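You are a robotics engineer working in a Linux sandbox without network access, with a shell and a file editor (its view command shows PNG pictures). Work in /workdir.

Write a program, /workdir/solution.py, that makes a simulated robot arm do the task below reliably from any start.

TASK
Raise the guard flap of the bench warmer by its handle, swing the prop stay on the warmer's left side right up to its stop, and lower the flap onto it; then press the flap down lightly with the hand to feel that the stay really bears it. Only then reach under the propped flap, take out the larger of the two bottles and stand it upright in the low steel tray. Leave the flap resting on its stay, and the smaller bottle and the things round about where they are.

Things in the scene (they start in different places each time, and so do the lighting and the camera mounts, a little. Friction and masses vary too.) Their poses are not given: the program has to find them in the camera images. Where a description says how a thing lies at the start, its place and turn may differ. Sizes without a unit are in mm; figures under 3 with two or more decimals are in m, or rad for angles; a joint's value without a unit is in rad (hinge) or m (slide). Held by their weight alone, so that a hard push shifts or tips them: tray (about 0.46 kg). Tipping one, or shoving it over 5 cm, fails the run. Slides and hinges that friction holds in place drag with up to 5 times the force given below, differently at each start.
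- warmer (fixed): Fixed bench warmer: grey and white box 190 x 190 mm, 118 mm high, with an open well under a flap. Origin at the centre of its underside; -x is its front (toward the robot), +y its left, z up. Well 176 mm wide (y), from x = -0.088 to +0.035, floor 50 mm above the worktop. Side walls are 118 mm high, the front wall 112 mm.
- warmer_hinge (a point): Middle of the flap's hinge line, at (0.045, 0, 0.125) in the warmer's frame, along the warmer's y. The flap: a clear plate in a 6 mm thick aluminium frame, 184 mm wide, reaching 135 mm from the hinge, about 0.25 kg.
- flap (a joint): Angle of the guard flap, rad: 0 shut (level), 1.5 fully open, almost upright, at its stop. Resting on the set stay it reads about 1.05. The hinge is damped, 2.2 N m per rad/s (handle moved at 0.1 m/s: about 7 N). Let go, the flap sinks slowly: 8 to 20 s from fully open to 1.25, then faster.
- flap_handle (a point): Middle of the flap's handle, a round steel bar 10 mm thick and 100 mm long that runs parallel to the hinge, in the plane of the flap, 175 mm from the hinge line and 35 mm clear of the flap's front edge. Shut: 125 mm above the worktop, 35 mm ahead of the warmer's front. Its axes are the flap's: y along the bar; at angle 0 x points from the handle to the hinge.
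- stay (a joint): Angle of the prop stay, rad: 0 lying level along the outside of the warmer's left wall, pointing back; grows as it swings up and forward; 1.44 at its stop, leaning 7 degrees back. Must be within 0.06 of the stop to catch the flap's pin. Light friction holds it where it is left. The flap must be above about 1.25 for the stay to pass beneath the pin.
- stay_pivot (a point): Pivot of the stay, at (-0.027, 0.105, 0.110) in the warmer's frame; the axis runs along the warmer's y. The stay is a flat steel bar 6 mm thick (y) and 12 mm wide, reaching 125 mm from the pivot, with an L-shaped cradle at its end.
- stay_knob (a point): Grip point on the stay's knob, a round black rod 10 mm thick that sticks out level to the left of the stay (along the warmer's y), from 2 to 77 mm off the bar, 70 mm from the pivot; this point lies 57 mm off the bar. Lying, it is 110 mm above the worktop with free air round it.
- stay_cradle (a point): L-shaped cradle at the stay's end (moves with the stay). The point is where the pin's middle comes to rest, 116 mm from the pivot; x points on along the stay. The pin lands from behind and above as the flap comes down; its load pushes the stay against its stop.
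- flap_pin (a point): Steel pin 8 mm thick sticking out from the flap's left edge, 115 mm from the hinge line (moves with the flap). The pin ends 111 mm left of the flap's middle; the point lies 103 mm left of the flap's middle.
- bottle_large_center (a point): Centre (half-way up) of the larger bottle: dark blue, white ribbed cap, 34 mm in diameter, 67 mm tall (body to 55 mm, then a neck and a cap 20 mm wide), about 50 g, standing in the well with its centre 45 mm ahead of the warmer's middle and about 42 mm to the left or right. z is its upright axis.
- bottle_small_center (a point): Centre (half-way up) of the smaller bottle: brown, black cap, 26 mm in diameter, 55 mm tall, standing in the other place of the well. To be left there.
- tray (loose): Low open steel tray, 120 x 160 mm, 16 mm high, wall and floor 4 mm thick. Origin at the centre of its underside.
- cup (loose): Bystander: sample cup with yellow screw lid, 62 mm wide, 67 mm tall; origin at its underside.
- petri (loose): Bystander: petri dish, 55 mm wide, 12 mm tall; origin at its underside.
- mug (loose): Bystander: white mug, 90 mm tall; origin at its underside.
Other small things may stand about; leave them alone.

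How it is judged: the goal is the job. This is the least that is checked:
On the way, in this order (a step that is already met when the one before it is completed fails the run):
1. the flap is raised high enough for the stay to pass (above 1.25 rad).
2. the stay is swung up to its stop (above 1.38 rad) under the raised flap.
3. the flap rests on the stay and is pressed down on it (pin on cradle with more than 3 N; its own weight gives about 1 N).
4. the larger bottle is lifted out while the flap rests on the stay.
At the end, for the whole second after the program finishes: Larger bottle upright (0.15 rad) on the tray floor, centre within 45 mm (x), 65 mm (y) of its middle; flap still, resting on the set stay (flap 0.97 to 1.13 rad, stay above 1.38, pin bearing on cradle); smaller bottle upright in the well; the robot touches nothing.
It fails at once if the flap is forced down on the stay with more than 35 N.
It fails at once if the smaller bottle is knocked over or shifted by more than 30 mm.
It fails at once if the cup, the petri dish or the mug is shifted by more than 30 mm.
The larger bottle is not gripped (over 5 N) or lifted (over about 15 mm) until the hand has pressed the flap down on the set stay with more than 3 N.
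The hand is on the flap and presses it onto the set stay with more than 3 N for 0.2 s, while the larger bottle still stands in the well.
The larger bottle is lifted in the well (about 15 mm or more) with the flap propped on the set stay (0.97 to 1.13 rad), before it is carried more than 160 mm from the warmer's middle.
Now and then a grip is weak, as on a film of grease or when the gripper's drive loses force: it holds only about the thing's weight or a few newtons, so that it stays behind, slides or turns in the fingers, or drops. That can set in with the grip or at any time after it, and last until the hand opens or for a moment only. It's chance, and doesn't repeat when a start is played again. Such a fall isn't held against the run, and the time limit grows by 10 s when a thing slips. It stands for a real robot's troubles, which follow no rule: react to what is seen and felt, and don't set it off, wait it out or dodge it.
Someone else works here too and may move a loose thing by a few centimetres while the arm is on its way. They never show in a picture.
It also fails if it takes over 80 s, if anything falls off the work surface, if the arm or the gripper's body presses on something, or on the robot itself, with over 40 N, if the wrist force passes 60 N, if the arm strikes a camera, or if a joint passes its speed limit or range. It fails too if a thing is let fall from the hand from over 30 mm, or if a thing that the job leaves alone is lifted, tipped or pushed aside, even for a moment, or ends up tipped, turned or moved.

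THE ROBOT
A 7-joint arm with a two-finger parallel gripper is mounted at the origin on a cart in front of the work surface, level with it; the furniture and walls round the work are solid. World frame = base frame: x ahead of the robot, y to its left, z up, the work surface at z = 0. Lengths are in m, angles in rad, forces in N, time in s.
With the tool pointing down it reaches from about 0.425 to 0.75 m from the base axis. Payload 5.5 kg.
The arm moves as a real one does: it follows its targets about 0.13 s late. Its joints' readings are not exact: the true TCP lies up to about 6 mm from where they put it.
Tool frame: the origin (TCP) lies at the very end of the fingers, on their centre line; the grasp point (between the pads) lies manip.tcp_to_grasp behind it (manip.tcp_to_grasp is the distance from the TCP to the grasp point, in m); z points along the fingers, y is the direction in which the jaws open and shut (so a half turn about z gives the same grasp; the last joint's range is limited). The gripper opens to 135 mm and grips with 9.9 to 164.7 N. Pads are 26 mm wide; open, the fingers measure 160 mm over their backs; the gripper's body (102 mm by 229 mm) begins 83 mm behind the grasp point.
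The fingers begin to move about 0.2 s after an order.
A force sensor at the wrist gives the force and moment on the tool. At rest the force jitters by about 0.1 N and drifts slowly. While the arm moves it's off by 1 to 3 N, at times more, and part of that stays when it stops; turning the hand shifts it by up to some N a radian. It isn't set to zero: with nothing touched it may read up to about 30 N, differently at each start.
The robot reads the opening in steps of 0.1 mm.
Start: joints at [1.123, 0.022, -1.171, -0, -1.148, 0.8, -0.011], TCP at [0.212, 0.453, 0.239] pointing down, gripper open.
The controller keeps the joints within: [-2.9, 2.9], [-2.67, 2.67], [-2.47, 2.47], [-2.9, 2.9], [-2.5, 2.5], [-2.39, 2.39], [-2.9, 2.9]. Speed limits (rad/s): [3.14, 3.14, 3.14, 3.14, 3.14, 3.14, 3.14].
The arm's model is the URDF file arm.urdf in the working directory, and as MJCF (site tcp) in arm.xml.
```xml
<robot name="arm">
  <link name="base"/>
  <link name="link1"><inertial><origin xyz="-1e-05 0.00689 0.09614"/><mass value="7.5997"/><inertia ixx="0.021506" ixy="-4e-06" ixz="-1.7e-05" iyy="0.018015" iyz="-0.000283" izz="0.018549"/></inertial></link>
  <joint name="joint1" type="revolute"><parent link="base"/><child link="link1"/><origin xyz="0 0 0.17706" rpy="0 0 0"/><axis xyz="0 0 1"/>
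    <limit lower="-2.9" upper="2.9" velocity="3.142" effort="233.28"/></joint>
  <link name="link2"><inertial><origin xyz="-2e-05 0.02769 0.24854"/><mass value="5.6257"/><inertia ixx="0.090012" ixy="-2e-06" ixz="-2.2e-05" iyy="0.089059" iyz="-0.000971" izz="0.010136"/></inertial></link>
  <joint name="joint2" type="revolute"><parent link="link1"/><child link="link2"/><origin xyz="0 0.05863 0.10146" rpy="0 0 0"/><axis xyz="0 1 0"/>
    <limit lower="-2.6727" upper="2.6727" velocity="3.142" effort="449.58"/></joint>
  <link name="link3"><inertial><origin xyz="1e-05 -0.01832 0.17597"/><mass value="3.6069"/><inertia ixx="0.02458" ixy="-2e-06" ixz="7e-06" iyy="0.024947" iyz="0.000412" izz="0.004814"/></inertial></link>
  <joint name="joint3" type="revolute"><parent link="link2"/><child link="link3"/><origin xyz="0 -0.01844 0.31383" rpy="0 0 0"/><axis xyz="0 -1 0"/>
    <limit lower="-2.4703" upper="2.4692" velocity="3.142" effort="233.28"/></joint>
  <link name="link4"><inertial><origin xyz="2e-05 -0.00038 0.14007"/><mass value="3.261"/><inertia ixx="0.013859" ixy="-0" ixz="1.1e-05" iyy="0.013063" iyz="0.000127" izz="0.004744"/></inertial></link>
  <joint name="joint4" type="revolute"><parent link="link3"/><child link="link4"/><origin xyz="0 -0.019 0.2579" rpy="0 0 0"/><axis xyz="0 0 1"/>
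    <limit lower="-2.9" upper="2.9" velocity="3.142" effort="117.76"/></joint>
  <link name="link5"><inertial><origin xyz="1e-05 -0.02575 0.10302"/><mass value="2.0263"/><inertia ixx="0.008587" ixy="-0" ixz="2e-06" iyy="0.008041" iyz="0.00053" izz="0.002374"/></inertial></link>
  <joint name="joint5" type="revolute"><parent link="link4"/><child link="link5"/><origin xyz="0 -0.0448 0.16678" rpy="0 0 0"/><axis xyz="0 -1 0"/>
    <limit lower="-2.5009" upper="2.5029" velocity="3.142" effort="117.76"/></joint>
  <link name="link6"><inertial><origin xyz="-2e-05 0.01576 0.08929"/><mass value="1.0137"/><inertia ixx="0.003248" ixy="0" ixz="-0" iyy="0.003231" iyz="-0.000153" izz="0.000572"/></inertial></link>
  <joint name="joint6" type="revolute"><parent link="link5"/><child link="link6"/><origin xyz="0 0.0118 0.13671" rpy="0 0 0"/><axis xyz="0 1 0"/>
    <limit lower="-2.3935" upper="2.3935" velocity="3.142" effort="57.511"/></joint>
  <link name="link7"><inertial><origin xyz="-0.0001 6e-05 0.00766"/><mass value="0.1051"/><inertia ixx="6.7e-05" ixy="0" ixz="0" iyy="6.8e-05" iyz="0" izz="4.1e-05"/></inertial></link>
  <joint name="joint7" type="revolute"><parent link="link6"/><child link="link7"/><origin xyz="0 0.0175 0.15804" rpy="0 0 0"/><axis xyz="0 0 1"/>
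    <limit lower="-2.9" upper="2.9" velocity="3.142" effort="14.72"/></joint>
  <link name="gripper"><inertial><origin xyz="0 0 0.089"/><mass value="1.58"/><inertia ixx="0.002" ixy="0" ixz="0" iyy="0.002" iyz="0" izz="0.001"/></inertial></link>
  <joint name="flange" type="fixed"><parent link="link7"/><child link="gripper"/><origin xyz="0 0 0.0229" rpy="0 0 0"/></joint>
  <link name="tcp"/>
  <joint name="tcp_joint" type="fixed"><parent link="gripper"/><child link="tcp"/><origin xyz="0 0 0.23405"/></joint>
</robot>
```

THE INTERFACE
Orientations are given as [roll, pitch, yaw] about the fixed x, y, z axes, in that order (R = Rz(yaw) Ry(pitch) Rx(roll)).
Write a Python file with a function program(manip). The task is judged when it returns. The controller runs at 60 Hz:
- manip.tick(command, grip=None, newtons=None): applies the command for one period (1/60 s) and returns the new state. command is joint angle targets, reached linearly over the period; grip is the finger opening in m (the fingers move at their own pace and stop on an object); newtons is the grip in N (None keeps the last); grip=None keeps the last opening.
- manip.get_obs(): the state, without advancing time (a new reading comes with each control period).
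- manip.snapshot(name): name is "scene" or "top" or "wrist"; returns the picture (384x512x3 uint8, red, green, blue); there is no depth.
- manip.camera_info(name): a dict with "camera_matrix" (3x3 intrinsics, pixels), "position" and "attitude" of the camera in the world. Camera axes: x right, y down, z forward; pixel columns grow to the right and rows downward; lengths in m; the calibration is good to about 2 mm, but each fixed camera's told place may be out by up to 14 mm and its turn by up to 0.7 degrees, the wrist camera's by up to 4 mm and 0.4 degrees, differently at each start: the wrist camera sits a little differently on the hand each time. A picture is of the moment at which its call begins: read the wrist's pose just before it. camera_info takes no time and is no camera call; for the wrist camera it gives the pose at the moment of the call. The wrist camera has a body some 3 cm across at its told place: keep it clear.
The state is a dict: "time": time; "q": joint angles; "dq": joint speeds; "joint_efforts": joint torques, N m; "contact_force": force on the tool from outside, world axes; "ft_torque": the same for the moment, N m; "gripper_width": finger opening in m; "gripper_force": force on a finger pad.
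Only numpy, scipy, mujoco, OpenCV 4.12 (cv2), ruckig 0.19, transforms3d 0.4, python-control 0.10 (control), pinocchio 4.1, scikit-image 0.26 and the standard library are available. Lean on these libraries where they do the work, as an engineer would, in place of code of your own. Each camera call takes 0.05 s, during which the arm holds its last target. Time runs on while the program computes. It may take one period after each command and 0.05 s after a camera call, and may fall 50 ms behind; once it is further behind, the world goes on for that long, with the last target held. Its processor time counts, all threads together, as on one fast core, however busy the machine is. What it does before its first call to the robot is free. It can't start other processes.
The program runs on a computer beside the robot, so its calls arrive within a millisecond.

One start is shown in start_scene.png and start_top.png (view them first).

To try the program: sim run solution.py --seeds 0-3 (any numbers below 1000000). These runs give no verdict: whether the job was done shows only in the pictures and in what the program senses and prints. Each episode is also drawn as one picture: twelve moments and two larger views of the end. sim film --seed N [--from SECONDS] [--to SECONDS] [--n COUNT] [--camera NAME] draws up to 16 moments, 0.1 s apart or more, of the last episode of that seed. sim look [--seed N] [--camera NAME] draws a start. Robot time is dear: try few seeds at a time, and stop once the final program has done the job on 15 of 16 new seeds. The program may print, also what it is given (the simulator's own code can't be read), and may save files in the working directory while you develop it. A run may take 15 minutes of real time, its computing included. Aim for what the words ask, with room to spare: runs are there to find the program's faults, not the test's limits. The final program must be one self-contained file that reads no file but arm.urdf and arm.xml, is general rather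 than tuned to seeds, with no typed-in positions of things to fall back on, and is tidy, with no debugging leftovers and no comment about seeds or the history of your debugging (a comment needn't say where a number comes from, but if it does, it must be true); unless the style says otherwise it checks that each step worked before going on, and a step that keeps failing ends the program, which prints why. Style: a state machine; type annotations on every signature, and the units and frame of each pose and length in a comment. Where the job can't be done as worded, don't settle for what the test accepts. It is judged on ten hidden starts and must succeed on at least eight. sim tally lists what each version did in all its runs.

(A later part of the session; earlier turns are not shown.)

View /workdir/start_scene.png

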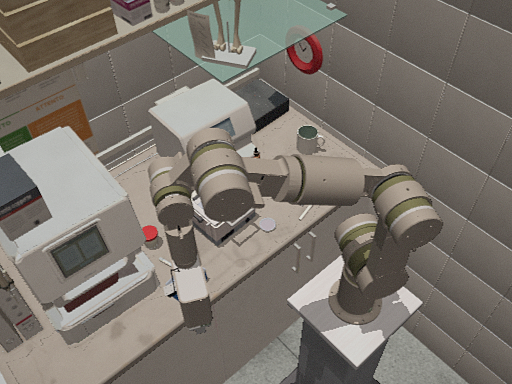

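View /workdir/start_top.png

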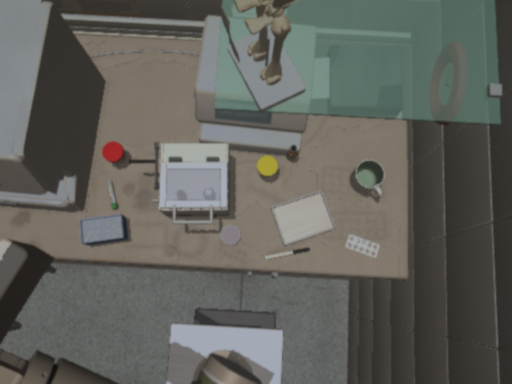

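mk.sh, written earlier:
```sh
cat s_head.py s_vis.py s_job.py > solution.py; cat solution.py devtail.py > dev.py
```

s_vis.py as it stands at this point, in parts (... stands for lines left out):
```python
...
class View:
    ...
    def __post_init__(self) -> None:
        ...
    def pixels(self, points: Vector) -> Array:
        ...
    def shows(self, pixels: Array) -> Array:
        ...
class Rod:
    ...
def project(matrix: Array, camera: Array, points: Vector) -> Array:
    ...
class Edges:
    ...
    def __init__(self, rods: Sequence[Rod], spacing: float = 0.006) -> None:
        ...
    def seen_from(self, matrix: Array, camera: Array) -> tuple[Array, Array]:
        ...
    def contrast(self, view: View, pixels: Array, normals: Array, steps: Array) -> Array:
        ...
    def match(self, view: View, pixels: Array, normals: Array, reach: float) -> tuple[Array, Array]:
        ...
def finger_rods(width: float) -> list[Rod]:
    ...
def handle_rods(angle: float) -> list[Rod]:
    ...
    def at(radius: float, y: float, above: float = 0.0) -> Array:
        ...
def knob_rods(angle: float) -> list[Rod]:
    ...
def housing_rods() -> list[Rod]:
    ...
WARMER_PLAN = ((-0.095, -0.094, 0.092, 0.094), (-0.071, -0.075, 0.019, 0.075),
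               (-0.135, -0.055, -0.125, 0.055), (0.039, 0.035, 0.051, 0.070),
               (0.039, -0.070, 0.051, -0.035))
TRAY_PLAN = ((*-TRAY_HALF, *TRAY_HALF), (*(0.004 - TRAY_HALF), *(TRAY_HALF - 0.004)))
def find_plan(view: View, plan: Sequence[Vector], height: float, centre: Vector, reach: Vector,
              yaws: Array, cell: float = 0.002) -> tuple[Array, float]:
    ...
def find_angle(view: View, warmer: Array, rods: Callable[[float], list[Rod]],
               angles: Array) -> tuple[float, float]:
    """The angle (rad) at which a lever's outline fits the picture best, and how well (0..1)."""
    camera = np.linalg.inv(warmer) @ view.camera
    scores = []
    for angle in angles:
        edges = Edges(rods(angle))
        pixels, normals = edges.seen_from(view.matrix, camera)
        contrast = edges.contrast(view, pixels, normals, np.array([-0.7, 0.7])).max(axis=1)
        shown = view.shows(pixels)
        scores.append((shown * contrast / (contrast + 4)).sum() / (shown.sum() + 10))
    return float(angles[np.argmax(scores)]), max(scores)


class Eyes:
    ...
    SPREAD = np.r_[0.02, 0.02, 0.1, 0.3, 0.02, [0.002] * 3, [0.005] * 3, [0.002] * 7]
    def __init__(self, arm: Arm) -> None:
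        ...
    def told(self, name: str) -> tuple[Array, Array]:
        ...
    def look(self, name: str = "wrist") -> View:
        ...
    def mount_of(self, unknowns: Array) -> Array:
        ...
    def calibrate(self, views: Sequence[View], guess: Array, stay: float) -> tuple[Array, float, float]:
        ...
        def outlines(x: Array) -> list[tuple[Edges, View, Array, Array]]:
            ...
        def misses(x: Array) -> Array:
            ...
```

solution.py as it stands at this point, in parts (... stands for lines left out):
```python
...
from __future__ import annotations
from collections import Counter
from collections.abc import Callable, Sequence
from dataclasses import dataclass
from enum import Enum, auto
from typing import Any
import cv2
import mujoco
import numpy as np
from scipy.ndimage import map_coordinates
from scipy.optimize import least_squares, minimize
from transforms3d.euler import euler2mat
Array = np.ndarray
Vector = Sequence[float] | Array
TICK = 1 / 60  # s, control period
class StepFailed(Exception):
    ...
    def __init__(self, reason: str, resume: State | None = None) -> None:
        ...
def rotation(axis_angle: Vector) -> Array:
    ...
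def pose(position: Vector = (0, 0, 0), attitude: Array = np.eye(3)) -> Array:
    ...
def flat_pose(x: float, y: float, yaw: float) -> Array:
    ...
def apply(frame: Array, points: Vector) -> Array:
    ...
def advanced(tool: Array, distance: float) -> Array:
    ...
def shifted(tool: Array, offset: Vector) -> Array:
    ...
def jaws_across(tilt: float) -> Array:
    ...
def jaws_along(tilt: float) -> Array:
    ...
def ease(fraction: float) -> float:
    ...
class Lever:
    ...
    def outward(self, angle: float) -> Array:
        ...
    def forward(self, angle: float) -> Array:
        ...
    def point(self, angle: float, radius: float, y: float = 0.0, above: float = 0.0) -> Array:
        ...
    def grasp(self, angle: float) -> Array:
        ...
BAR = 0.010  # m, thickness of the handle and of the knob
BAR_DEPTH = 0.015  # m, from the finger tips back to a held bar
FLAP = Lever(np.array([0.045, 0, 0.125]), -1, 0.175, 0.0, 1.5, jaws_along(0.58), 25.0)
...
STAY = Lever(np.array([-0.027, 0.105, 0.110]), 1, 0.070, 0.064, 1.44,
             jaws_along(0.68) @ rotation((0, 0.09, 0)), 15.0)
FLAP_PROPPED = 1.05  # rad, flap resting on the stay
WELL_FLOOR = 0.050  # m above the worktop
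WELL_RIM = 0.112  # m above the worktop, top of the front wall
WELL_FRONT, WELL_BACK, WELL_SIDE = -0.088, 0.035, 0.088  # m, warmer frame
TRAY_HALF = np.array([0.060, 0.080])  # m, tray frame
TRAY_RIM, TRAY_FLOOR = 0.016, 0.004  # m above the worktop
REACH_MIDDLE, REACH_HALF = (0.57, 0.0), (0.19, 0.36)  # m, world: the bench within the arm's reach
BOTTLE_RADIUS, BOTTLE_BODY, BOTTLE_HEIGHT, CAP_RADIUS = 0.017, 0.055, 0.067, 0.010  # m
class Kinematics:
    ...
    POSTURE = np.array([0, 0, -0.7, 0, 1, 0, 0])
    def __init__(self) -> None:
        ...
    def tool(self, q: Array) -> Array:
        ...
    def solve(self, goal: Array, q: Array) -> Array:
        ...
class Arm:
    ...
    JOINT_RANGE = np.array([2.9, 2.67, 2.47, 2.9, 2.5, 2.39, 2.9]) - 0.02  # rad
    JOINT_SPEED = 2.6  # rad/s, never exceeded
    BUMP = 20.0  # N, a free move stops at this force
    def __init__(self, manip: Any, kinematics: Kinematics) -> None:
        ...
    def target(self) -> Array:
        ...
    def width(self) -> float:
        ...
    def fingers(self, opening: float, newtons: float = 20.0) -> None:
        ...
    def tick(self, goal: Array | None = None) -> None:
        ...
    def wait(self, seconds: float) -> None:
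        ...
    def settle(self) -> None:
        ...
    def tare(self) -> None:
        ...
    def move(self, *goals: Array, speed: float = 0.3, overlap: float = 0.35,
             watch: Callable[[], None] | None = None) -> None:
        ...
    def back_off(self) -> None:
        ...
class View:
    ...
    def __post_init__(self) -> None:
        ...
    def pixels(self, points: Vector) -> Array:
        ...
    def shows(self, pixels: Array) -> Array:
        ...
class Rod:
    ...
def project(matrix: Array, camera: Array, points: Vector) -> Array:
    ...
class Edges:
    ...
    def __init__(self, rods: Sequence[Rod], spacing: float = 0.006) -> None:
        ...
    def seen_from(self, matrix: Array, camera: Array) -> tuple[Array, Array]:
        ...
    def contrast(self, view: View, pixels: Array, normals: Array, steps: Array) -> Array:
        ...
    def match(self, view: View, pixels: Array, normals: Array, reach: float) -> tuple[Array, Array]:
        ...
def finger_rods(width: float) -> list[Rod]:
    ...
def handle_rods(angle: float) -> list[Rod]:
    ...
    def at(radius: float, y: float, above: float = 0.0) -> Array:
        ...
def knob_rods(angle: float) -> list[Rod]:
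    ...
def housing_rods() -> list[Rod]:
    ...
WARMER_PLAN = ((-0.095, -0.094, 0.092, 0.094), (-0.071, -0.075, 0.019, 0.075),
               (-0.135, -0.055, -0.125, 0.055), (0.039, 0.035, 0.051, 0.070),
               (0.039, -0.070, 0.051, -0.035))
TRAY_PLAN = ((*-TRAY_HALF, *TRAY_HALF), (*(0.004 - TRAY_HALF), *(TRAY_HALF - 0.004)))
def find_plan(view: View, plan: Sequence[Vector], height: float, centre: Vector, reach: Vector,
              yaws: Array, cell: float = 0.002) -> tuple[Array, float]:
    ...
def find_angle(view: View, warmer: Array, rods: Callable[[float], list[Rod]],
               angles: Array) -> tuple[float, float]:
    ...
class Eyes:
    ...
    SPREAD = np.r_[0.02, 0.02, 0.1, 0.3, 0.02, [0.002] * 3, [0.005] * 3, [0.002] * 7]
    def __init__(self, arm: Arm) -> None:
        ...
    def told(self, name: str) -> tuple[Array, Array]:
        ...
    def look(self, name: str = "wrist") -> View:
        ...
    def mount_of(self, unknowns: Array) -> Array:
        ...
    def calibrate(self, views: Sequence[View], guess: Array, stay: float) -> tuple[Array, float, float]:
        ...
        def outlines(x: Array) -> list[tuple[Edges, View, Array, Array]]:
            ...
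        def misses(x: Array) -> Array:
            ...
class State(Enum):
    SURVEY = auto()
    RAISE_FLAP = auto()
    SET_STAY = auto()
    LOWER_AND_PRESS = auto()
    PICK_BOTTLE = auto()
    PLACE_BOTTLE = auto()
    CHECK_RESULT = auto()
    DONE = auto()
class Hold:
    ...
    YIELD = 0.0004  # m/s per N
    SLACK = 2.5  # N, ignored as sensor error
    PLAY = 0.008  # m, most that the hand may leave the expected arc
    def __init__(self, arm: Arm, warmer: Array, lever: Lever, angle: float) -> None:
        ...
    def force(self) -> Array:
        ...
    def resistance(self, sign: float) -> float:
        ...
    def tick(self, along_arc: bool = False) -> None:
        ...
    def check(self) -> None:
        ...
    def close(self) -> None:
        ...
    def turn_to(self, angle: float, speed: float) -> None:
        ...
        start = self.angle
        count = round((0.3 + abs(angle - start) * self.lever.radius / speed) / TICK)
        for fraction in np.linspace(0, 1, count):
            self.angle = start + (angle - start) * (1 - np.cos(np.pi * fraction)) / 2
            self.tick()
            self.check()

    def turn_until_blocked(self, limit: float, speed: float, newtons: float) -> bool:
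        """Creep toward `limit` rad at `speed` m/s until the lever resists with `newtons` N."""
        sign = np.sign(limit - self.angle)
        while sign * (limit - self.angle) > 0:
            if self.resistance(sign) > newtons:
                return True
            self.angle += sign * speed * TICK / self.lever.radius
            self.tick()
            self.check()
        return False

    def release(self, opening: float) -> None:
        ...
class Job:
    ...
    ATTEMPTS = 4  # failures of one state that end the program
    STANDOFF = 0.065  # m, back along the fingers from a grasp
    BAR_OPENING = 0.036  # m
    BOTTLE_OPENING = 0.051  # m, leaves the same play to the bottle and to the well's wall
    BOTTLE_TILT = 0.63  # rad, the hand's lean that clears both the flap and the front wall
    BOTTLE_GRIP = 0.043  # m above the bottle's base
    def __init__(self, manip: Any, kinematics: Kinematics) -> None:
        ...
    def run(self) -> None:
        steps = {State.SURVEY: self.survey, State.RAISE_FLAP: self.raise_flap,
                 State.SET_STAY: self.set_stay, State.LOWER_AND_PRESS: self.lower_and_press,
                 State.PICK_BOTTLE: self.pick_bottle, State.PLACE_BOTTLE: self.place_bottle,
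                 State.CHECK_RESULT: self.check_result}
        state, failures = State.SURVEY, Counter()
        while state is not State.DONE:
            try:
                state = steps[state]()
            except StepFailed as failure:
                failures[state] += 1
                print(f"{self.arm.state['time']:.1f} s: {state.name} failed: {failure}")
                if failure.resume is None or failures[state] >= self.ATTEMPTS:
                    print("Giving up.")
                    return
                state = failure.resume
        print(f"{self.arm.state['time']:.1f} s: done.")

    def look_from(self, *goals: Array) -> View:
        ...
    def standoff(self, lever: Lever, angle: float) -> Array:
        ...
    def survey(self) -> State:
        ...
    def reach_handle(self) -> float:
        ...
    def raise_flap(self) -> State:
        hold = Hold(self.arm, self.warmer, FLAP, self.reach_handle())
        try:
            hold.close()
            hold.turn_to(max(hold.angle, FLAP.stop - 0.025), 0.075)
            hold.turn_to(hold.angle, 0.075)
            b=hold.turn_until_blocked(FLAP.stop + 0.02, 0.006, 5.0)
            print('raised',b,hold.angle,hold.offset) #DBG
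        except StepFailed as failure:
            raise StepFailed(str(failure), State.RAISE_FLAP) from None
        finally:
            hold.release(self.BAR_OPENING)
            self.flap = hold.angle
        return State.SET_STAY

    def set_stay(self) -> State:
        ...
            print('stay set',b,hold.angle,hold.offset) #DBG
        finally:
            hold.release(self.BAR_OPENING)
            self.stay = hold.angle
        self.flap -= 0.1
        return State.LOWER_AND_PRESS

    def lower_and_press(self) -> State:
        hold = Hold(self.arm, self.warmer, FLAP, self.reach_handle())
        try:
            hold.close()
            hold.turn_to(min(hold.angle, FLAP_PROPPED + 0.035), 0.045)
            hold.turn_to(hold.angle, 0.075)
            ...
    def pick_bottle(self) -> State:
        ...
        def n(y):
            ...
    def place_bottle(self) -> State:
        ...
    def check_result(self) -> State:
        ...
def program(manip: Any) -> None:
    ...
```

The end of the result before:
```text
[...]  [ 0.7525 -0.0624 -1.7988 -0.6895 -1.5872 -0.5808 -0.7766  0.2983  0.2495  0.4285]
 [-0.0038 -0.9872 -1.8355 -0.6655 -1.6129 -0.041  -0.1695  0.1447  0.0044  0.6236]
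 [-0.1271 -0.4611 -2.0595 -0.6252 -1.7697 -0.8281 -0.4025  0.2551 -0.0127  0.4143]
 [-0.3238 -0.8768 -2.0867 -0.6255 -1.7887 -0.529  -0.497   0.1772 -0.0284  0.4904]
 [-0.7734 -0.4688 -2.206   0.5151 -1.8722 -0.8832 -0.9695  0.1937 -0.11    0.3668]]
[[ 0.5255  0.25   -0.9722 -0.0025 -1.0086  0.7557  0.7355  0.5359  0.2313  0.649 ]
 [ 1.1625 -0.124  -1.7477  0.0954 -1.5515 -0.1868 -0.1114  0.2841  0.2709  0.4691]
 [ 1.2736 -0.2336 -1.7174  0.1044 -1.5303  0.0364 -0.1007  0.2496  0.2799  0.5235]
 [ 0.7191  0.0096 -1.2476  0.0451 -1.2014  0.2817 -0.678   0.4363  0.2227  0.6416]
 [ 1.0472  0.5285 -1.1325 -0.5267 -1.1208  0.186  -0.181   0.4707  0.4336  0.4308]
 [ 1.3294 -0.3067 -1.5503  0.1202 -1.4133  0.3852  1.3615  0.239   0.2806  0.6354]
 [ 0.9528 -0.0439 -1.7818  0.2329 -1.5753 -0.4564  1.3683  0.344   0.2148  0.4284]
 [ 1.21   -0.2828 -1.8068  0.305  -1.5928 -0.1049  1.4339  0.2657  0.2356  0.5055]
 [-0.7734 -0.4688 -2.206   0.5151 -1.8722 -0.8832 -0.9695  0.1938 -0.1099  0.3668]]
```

```bash
cd /workdir; sed -i 's|scores.append((shown \* contrast / (contrast + 4)).sum() / (shown.sum() + 10))|scores.append((shown * contrast / (contrast + 4)).sum() / (0.5 * shown.sum() + 0.5 * len(shown)))|' s_vis.py; sh mk.sh; sim run dev.py --seeds 0
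```

```text
seed 0: ran (46.36 s, 0.66 s of it while the program computed)
  peaks (forces smoothed over 0.04 s; joint_speed as a share of its limit): {'wrist_N': 30.91, 'joint_speed': 0.83}
  printed:
    cal [ 0.5699  0.1192 -0.16  ] 0.06 -> [0.5665 0.121 ] -0.17 [0.043 0.76 ] [-0.0003 -0.0006  0.0012] [-0.     -0.0013 -0.0001  0.0018 -0.0015  0.0012  0.0006]
    flap 0.016 0.5684963971656509
    raised False 1.5201428571428648 [-0.0049 -0.0015 -0.0005]
    stay 0.04256604007475334 (0.08, np.float64(0.8409639976657652))
    stay set False 1.54142857142856 [ 0.0011 -0.0043  0.0053]
    flap 1.3601428571428653 0.5735581649163476
    pressed True 1.0430000000000093 [ 0.001   0.0001 -0.0005] 7.285602575632196
    0 538
    [ 0.507 -0.162  0.   ] (array([ 0.5008, -0.1582,  0.04  ]), 0.6086935997009277)
    down -0.0019999999999999393
    44.9 s: done.
    saved r12965
seed 0 drawn, picture: /workdir/pics/film_5_0.png
1 run
```

```bash
cd /workdir; cat > show.py <<'E'
import sys,pickle,cv2,numpy as np,matplotlib.pyplot as plt
from solution import *
d=pickle.load(open(f'd/{sys.argv[1]}.pkl','rb')); log=d['log']
ims=[]
for r in d['rec']:
    im=r[2][...,::-1].copy(); cv2.putText(im,f'{r[1]:.1f} {r[8]}',(5,375),0,.6,(0,255,255),1); ims.append(im)
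while len(ims)%4: ims.append(ims[0]*0)
cv2.imwrite('m.png',np.vstack([np.hstack(ims[i:i+4]) for i in range(0,len(ims),4)]))
k=Kinematics(); Wi=np.linalg.inv(d['warmer'])
t=np.array([l[1]['time'] for l in log]); F=np.array([l[3] for l in log])@d['warmer'][:3,:3]
P=np.array([(Wi@advanced(k.tool(l[1]['q']+d['je']),-.015))[:3,3] for l in log]);C=np.array([(Wi@advanced(k.tool(l[0]+d['je']),-.015))[:3,3] for l in log])
f,ax=plt.subplots(4,figsize=(20,13),sharex=True)
ax[0].plot(t,F);ax[1].plot(t,[l[1]['gripper_width']*1e3 for l in log]);ax[1].plot(t,[l[1]['gripper_force'] for l in log]);ax[1].set_ylim(0,60)
ax[2].plot(t[8:],1e3*(P[8:]-C[:-8]));ax[2].set_ylim(-5,5);ax[3].plot(t,np.array([l[1]['dq'] for l in log]))
last=None
for l in log:
    n=[x for x in l[4] if x not in('tick','look_from','run')][0]
    if n!=last: ax[0].axvline(l[1]['time'],c='k',lw=.3); ax[1].text(l[1]['time'],40,n,rotation=90,fontsize=8,clip_on=True); last=n
for a in ax:a.grid()
if len(sys.argv)>2: ax[0].set_xlim(float(sys.argv[2]),float(sys.argv[3]))
plt.tight_layout();plt.savefig('m2.png',dpi=90)
E
python show.py r12965
```

View /workdir/m.png

View /workdir/m2.png

View /workdir/pics/film_5_0.png

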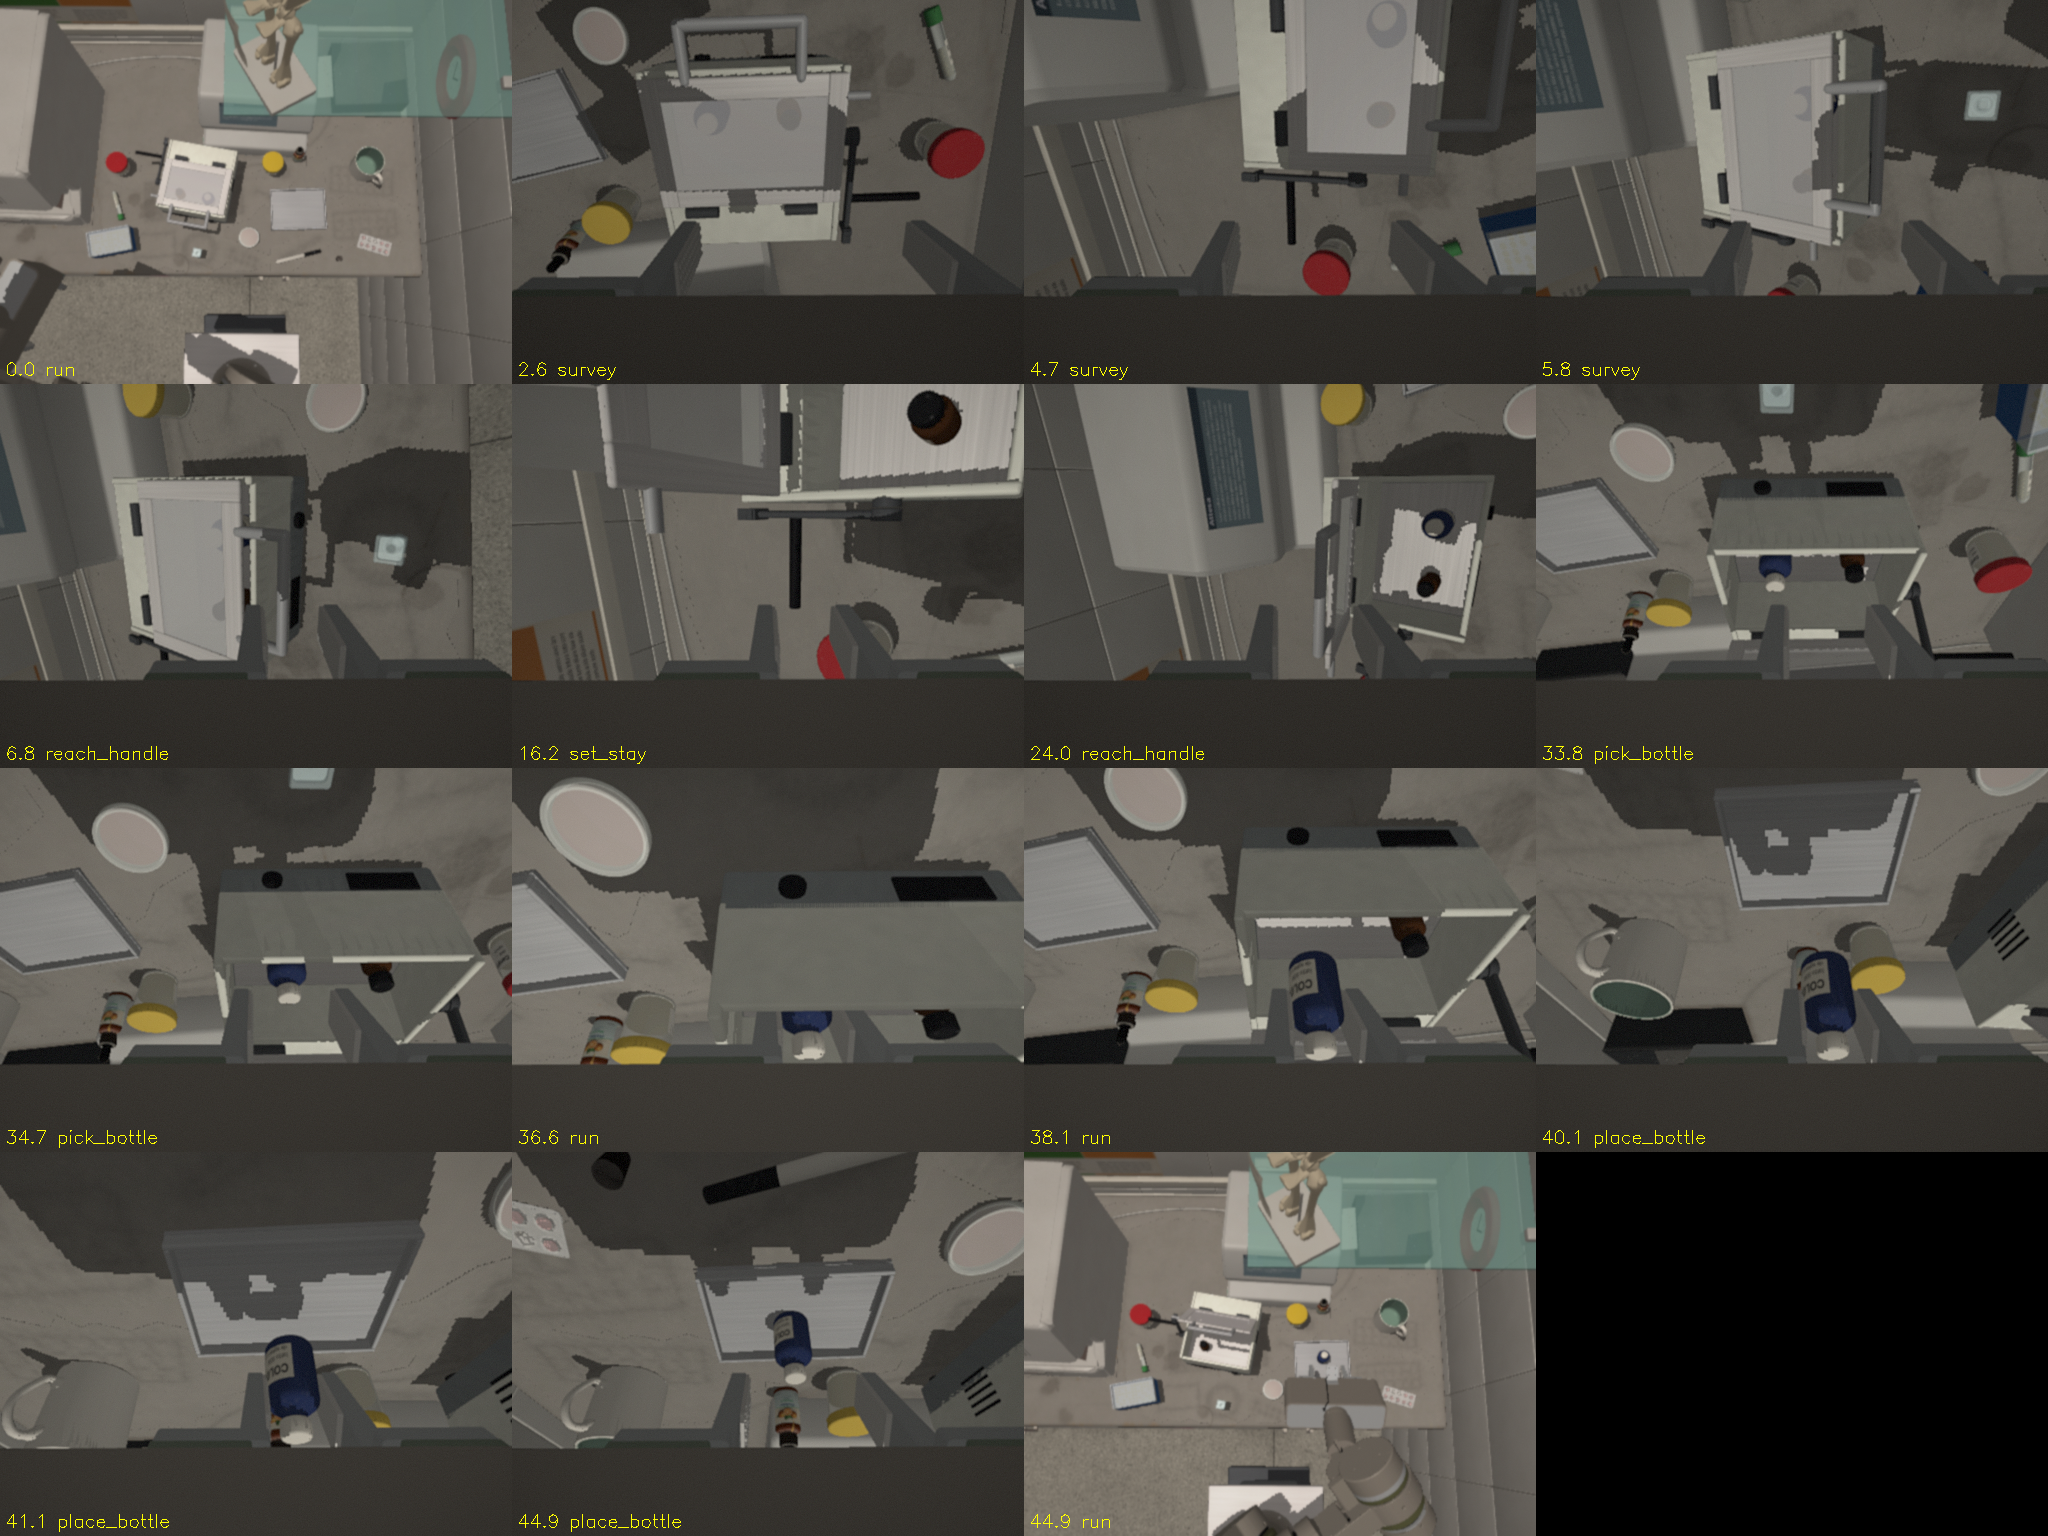

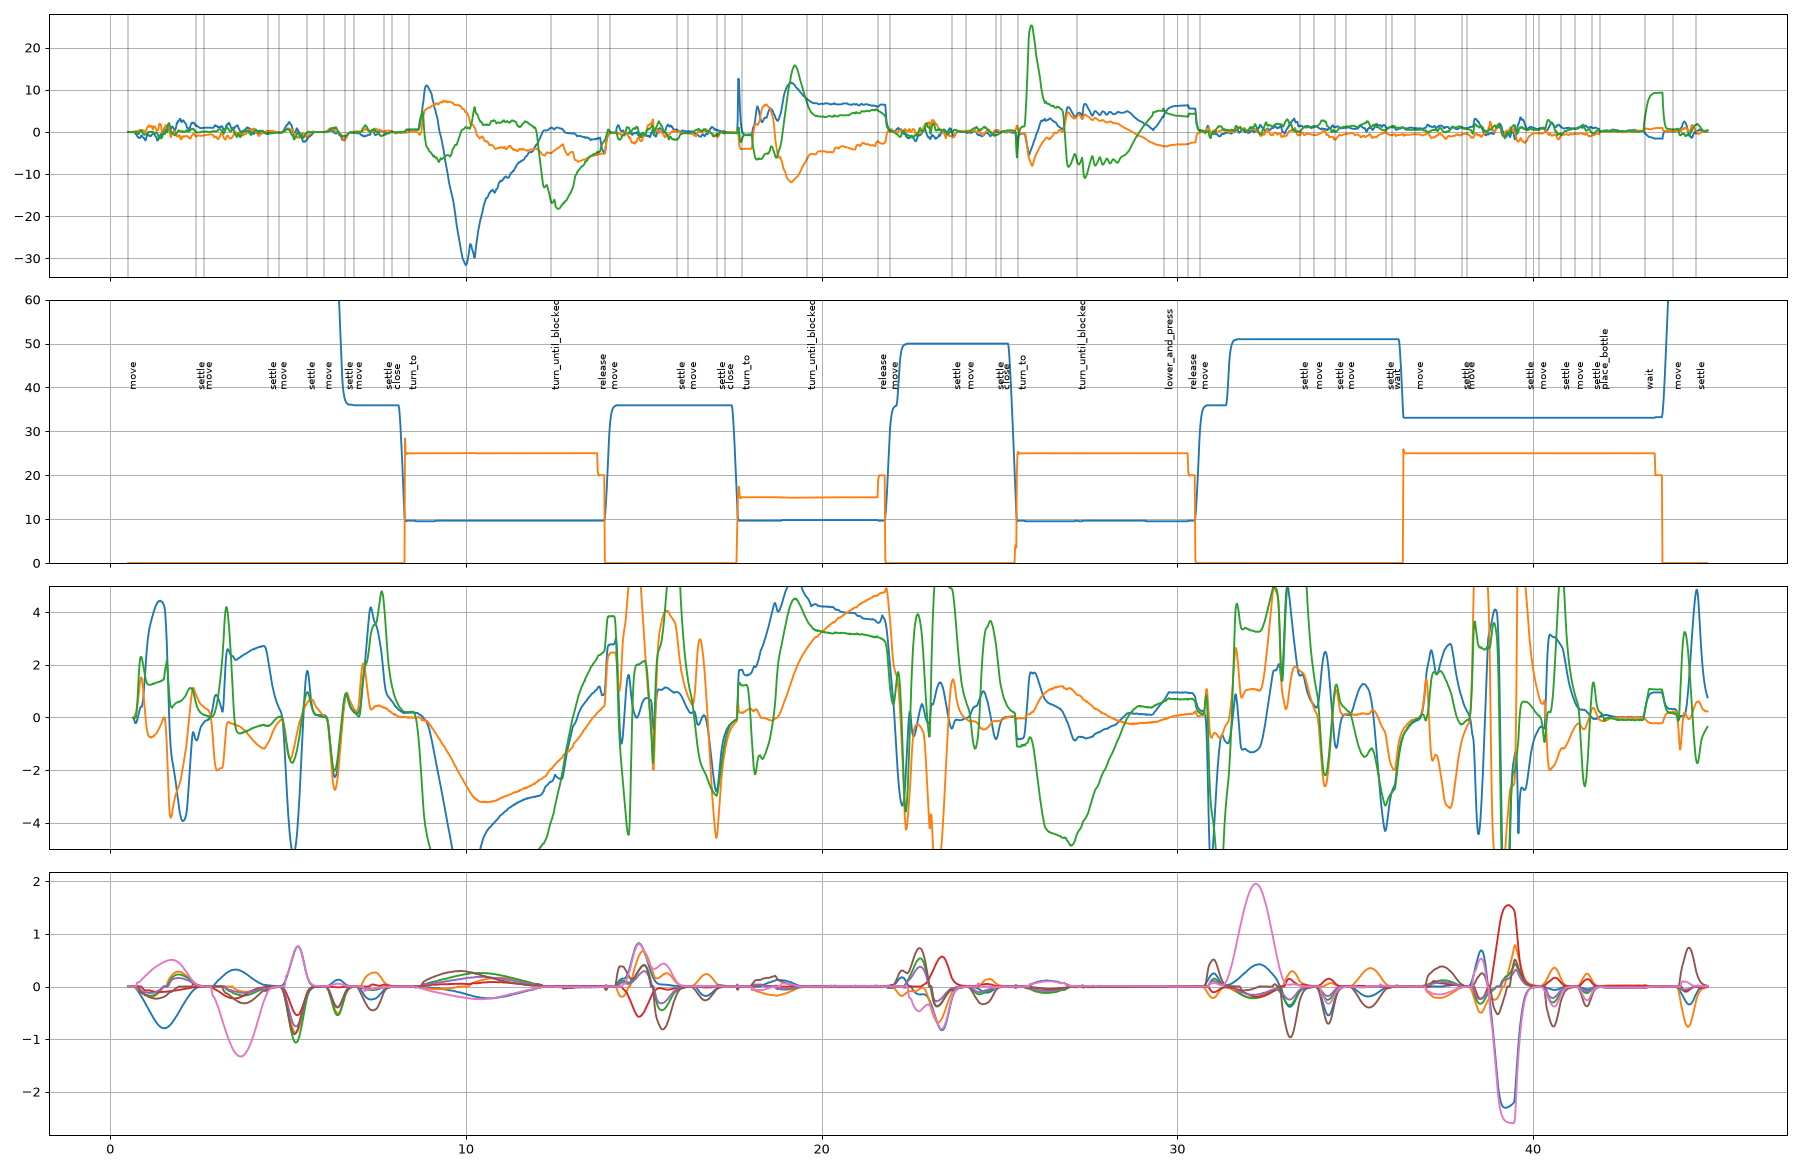

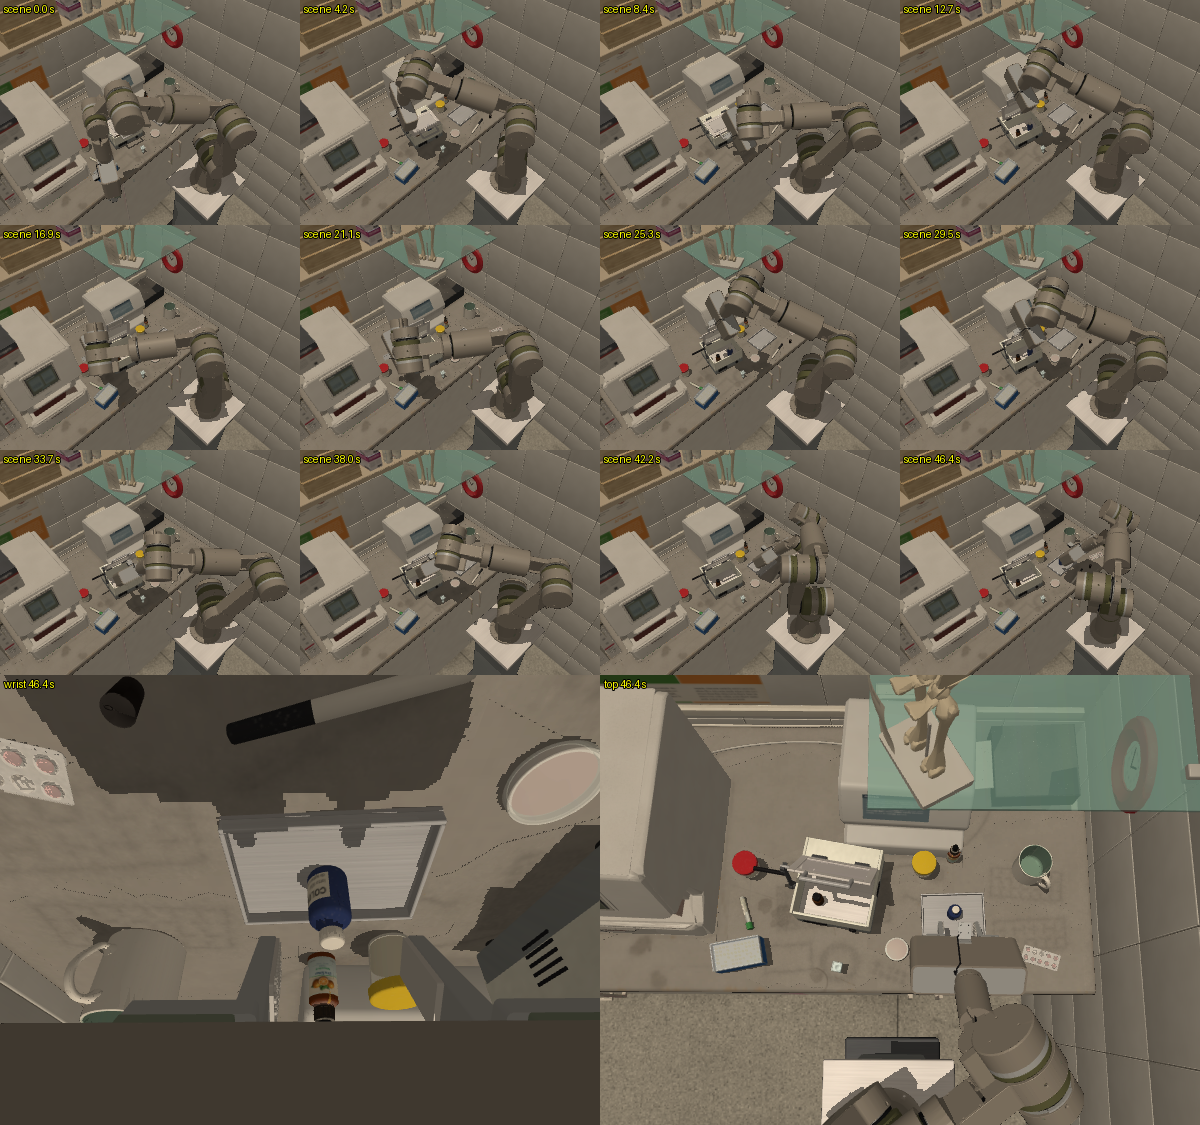

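```bash
cd /workdir; cat > arc.py <<'E'
import sys,pickle,cv2,numpy as np,matplotlib.pyplot as plt
from solution import *
d=pickle.load(open(f'd/{sys.argv[1]}.pkl','rb')); log=d['log']
k=Kinematics(); Wi=np.linalg.inv(d['warmer'])
inh=np.array([any(n in l[4] for n in('close','turn_to','turn_until_blocked','release','lower_and_press','press','keep')) and l[4][0]=='tick' and 'move' not in l[4] and 'settle' not in l[4] for l in log])
e=np.flatnonzero(np.diff(np.r_[0,inh,0])).reshape(-1,2)
f,ax=plt.subplots(4,len(e),figsize=(20,13),squeeze=False)
for c,(a,b) in enumerate(e):
    L=log[a:b+10]; t=np.array([l[1]['time'] for l in L]); F=np.array([l[3] for l in L])@d['warmer'][:3,:3]
    P=np.array([(Wi@advanced(k.tool(l[1]['q']+d['je']),-BAR_DEPTH))[:3,3] for l in L]);C=np.array([(Wi@advanced(k.tool(l[0]+d['je']),-BAR_DEPTH))[:3,3] for l in L])
    lv=STAY if P[0,1]>.1 else FLAP
    def pol(P): r=P-lv.pivot; return np.arctan2(r[:,2],lv.heading*r[:,0]),np.hypot(r[:,0],r[:,2])-lv.radius,r[:,1]-lv.grip_y
    A,R,Y=pol(P);Ac,Rc,Yc=pol(C)
    ax[0,c].plot(t,[[f@lv.outward(x),f@lv.forward(x),f[1]] for f,x in zip(F,A)]); ax[0,c].legend(['rad','tan','y'])
    ax[1,c].plot(t,np.c_[R,Rc,Y,Yc]*1e3); ax[1,c].legend(['r','r cmd','y','y cmd'])
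    ax[2,c].plot(t,np.c_[A,Ac]); ax[2,c].set_ylim(A[-15]-.1,A[-15]+.1)
    ax[3,c].plot(t[8:],np.array([l[1]['q'] for l in L])[8:]-np.array([l[0] for l in L])[:-8])
for a in ax.ravel():a.grid()
plt.tight_layout();plt.savefig('m2.png',dpi=90)
E
python arc.py r12965; cat > t.py <<'E'
import pickle,numpy as np
np.set_printoptions(precision=4,suppress=True,linewidth=150)
log=pickle.load(open('d/r12965.pkl','rb'))['log']
t=np.array([l[1]['time'] for l in log]);T=np.arange(t[0],t[-1],1/60)
idx=np.searchsorted(t,T-1e-6); C=np.array([l[0] for l in log])[np.where(t[idx]>T+.005,idx-1,idx)]; Q=np.array([np.interp(T,t,[l[1]['q'][j] for l in log]) for j in range(7)]).T
free=(T<7.5)|((T>31.5)&(T<43))
from scipy.optimize import least_squares
from scipy.signal import lfilter
def sim(c,p):
    x=np.interp(T-p[0],T,c)-c[0]; a=np.exp(-1/60/p[1]); y=lfilter([1-a],[1,-a],x); a=np.exp(-1/60/p[3]); v=np.gradient(y,T); return c[0]+y+p[2]*lfilter([1-a],[1,-a],v)
for j in range(7):
    r=least_squares(lambda p:(sim(C[:,j],p)-Q[:,j])[free],[.03,.1,0,.3]); print(j,r.x,r.fun.std(),abs(r.fun).max())
E
python t.py
```

View /workdir/m2.png

```text
0 [ 0.056   0.0746 -0.0061  0.1758] 0.002116130989465565 0.006192963924376849
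1 [0.0485 0.0965 0.0536 5.2066] 0.0031861045683085824 0.00932587477639581
2 [ 0.0789  0.021  -0.046   0.1342] 0.0036479449851835794 0.009258021046077758
3 [ 0.0672  0.0664 -0.0061  0.1759] 0.0026241963273679818 0.010012917566934676
4 [ 0.0992  0.0056 -0.0387  0.1427] 0.0025533530492709063 0.006370636547228914
5 [0.05   0.0974 0.0109 1.4155] 0.003829961814632069 0.010921061984670133
6 [0.0481 0.0858 0.0018 1.9095] 0.0012217327809387086 0.004179483691667207
numpy/lib/_function_base_impl.py:1317: RuntimeWarning: overflow encountered in multiply
  out[tuple(slice1)] = a * f[tuple(slice2)] + b * f[tuple(slice3)] \
numpy/lib/_function_base_impl.py:1317: RuntimeWarning: invalid value encountered in multiply
  out[tuple(slice1)] = a * f[tuple(slice2)] + b * f[tuple(slice3)] \
numpy/lib/_function_base_impl.py:1317: RuntimeWarning: invalid value encountered in add
  out[tuple(slice1)] = a * f[tuple(slice2)] + b * f[tuple(slice3)] \
numpy/lib/_function_base_impl.py:1318: RuntimeWarning: overflow encountered in multiply
  + c * f[tuple(slice4)]
numpy/lib/_function_base_impl.py:1334: RuntimeWarning: invalid value encountered in scalar subtract
  out[tuple(slice1)] = (f[tuple(slice2)] - f[tuple(slice3)]) / dx_n
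```

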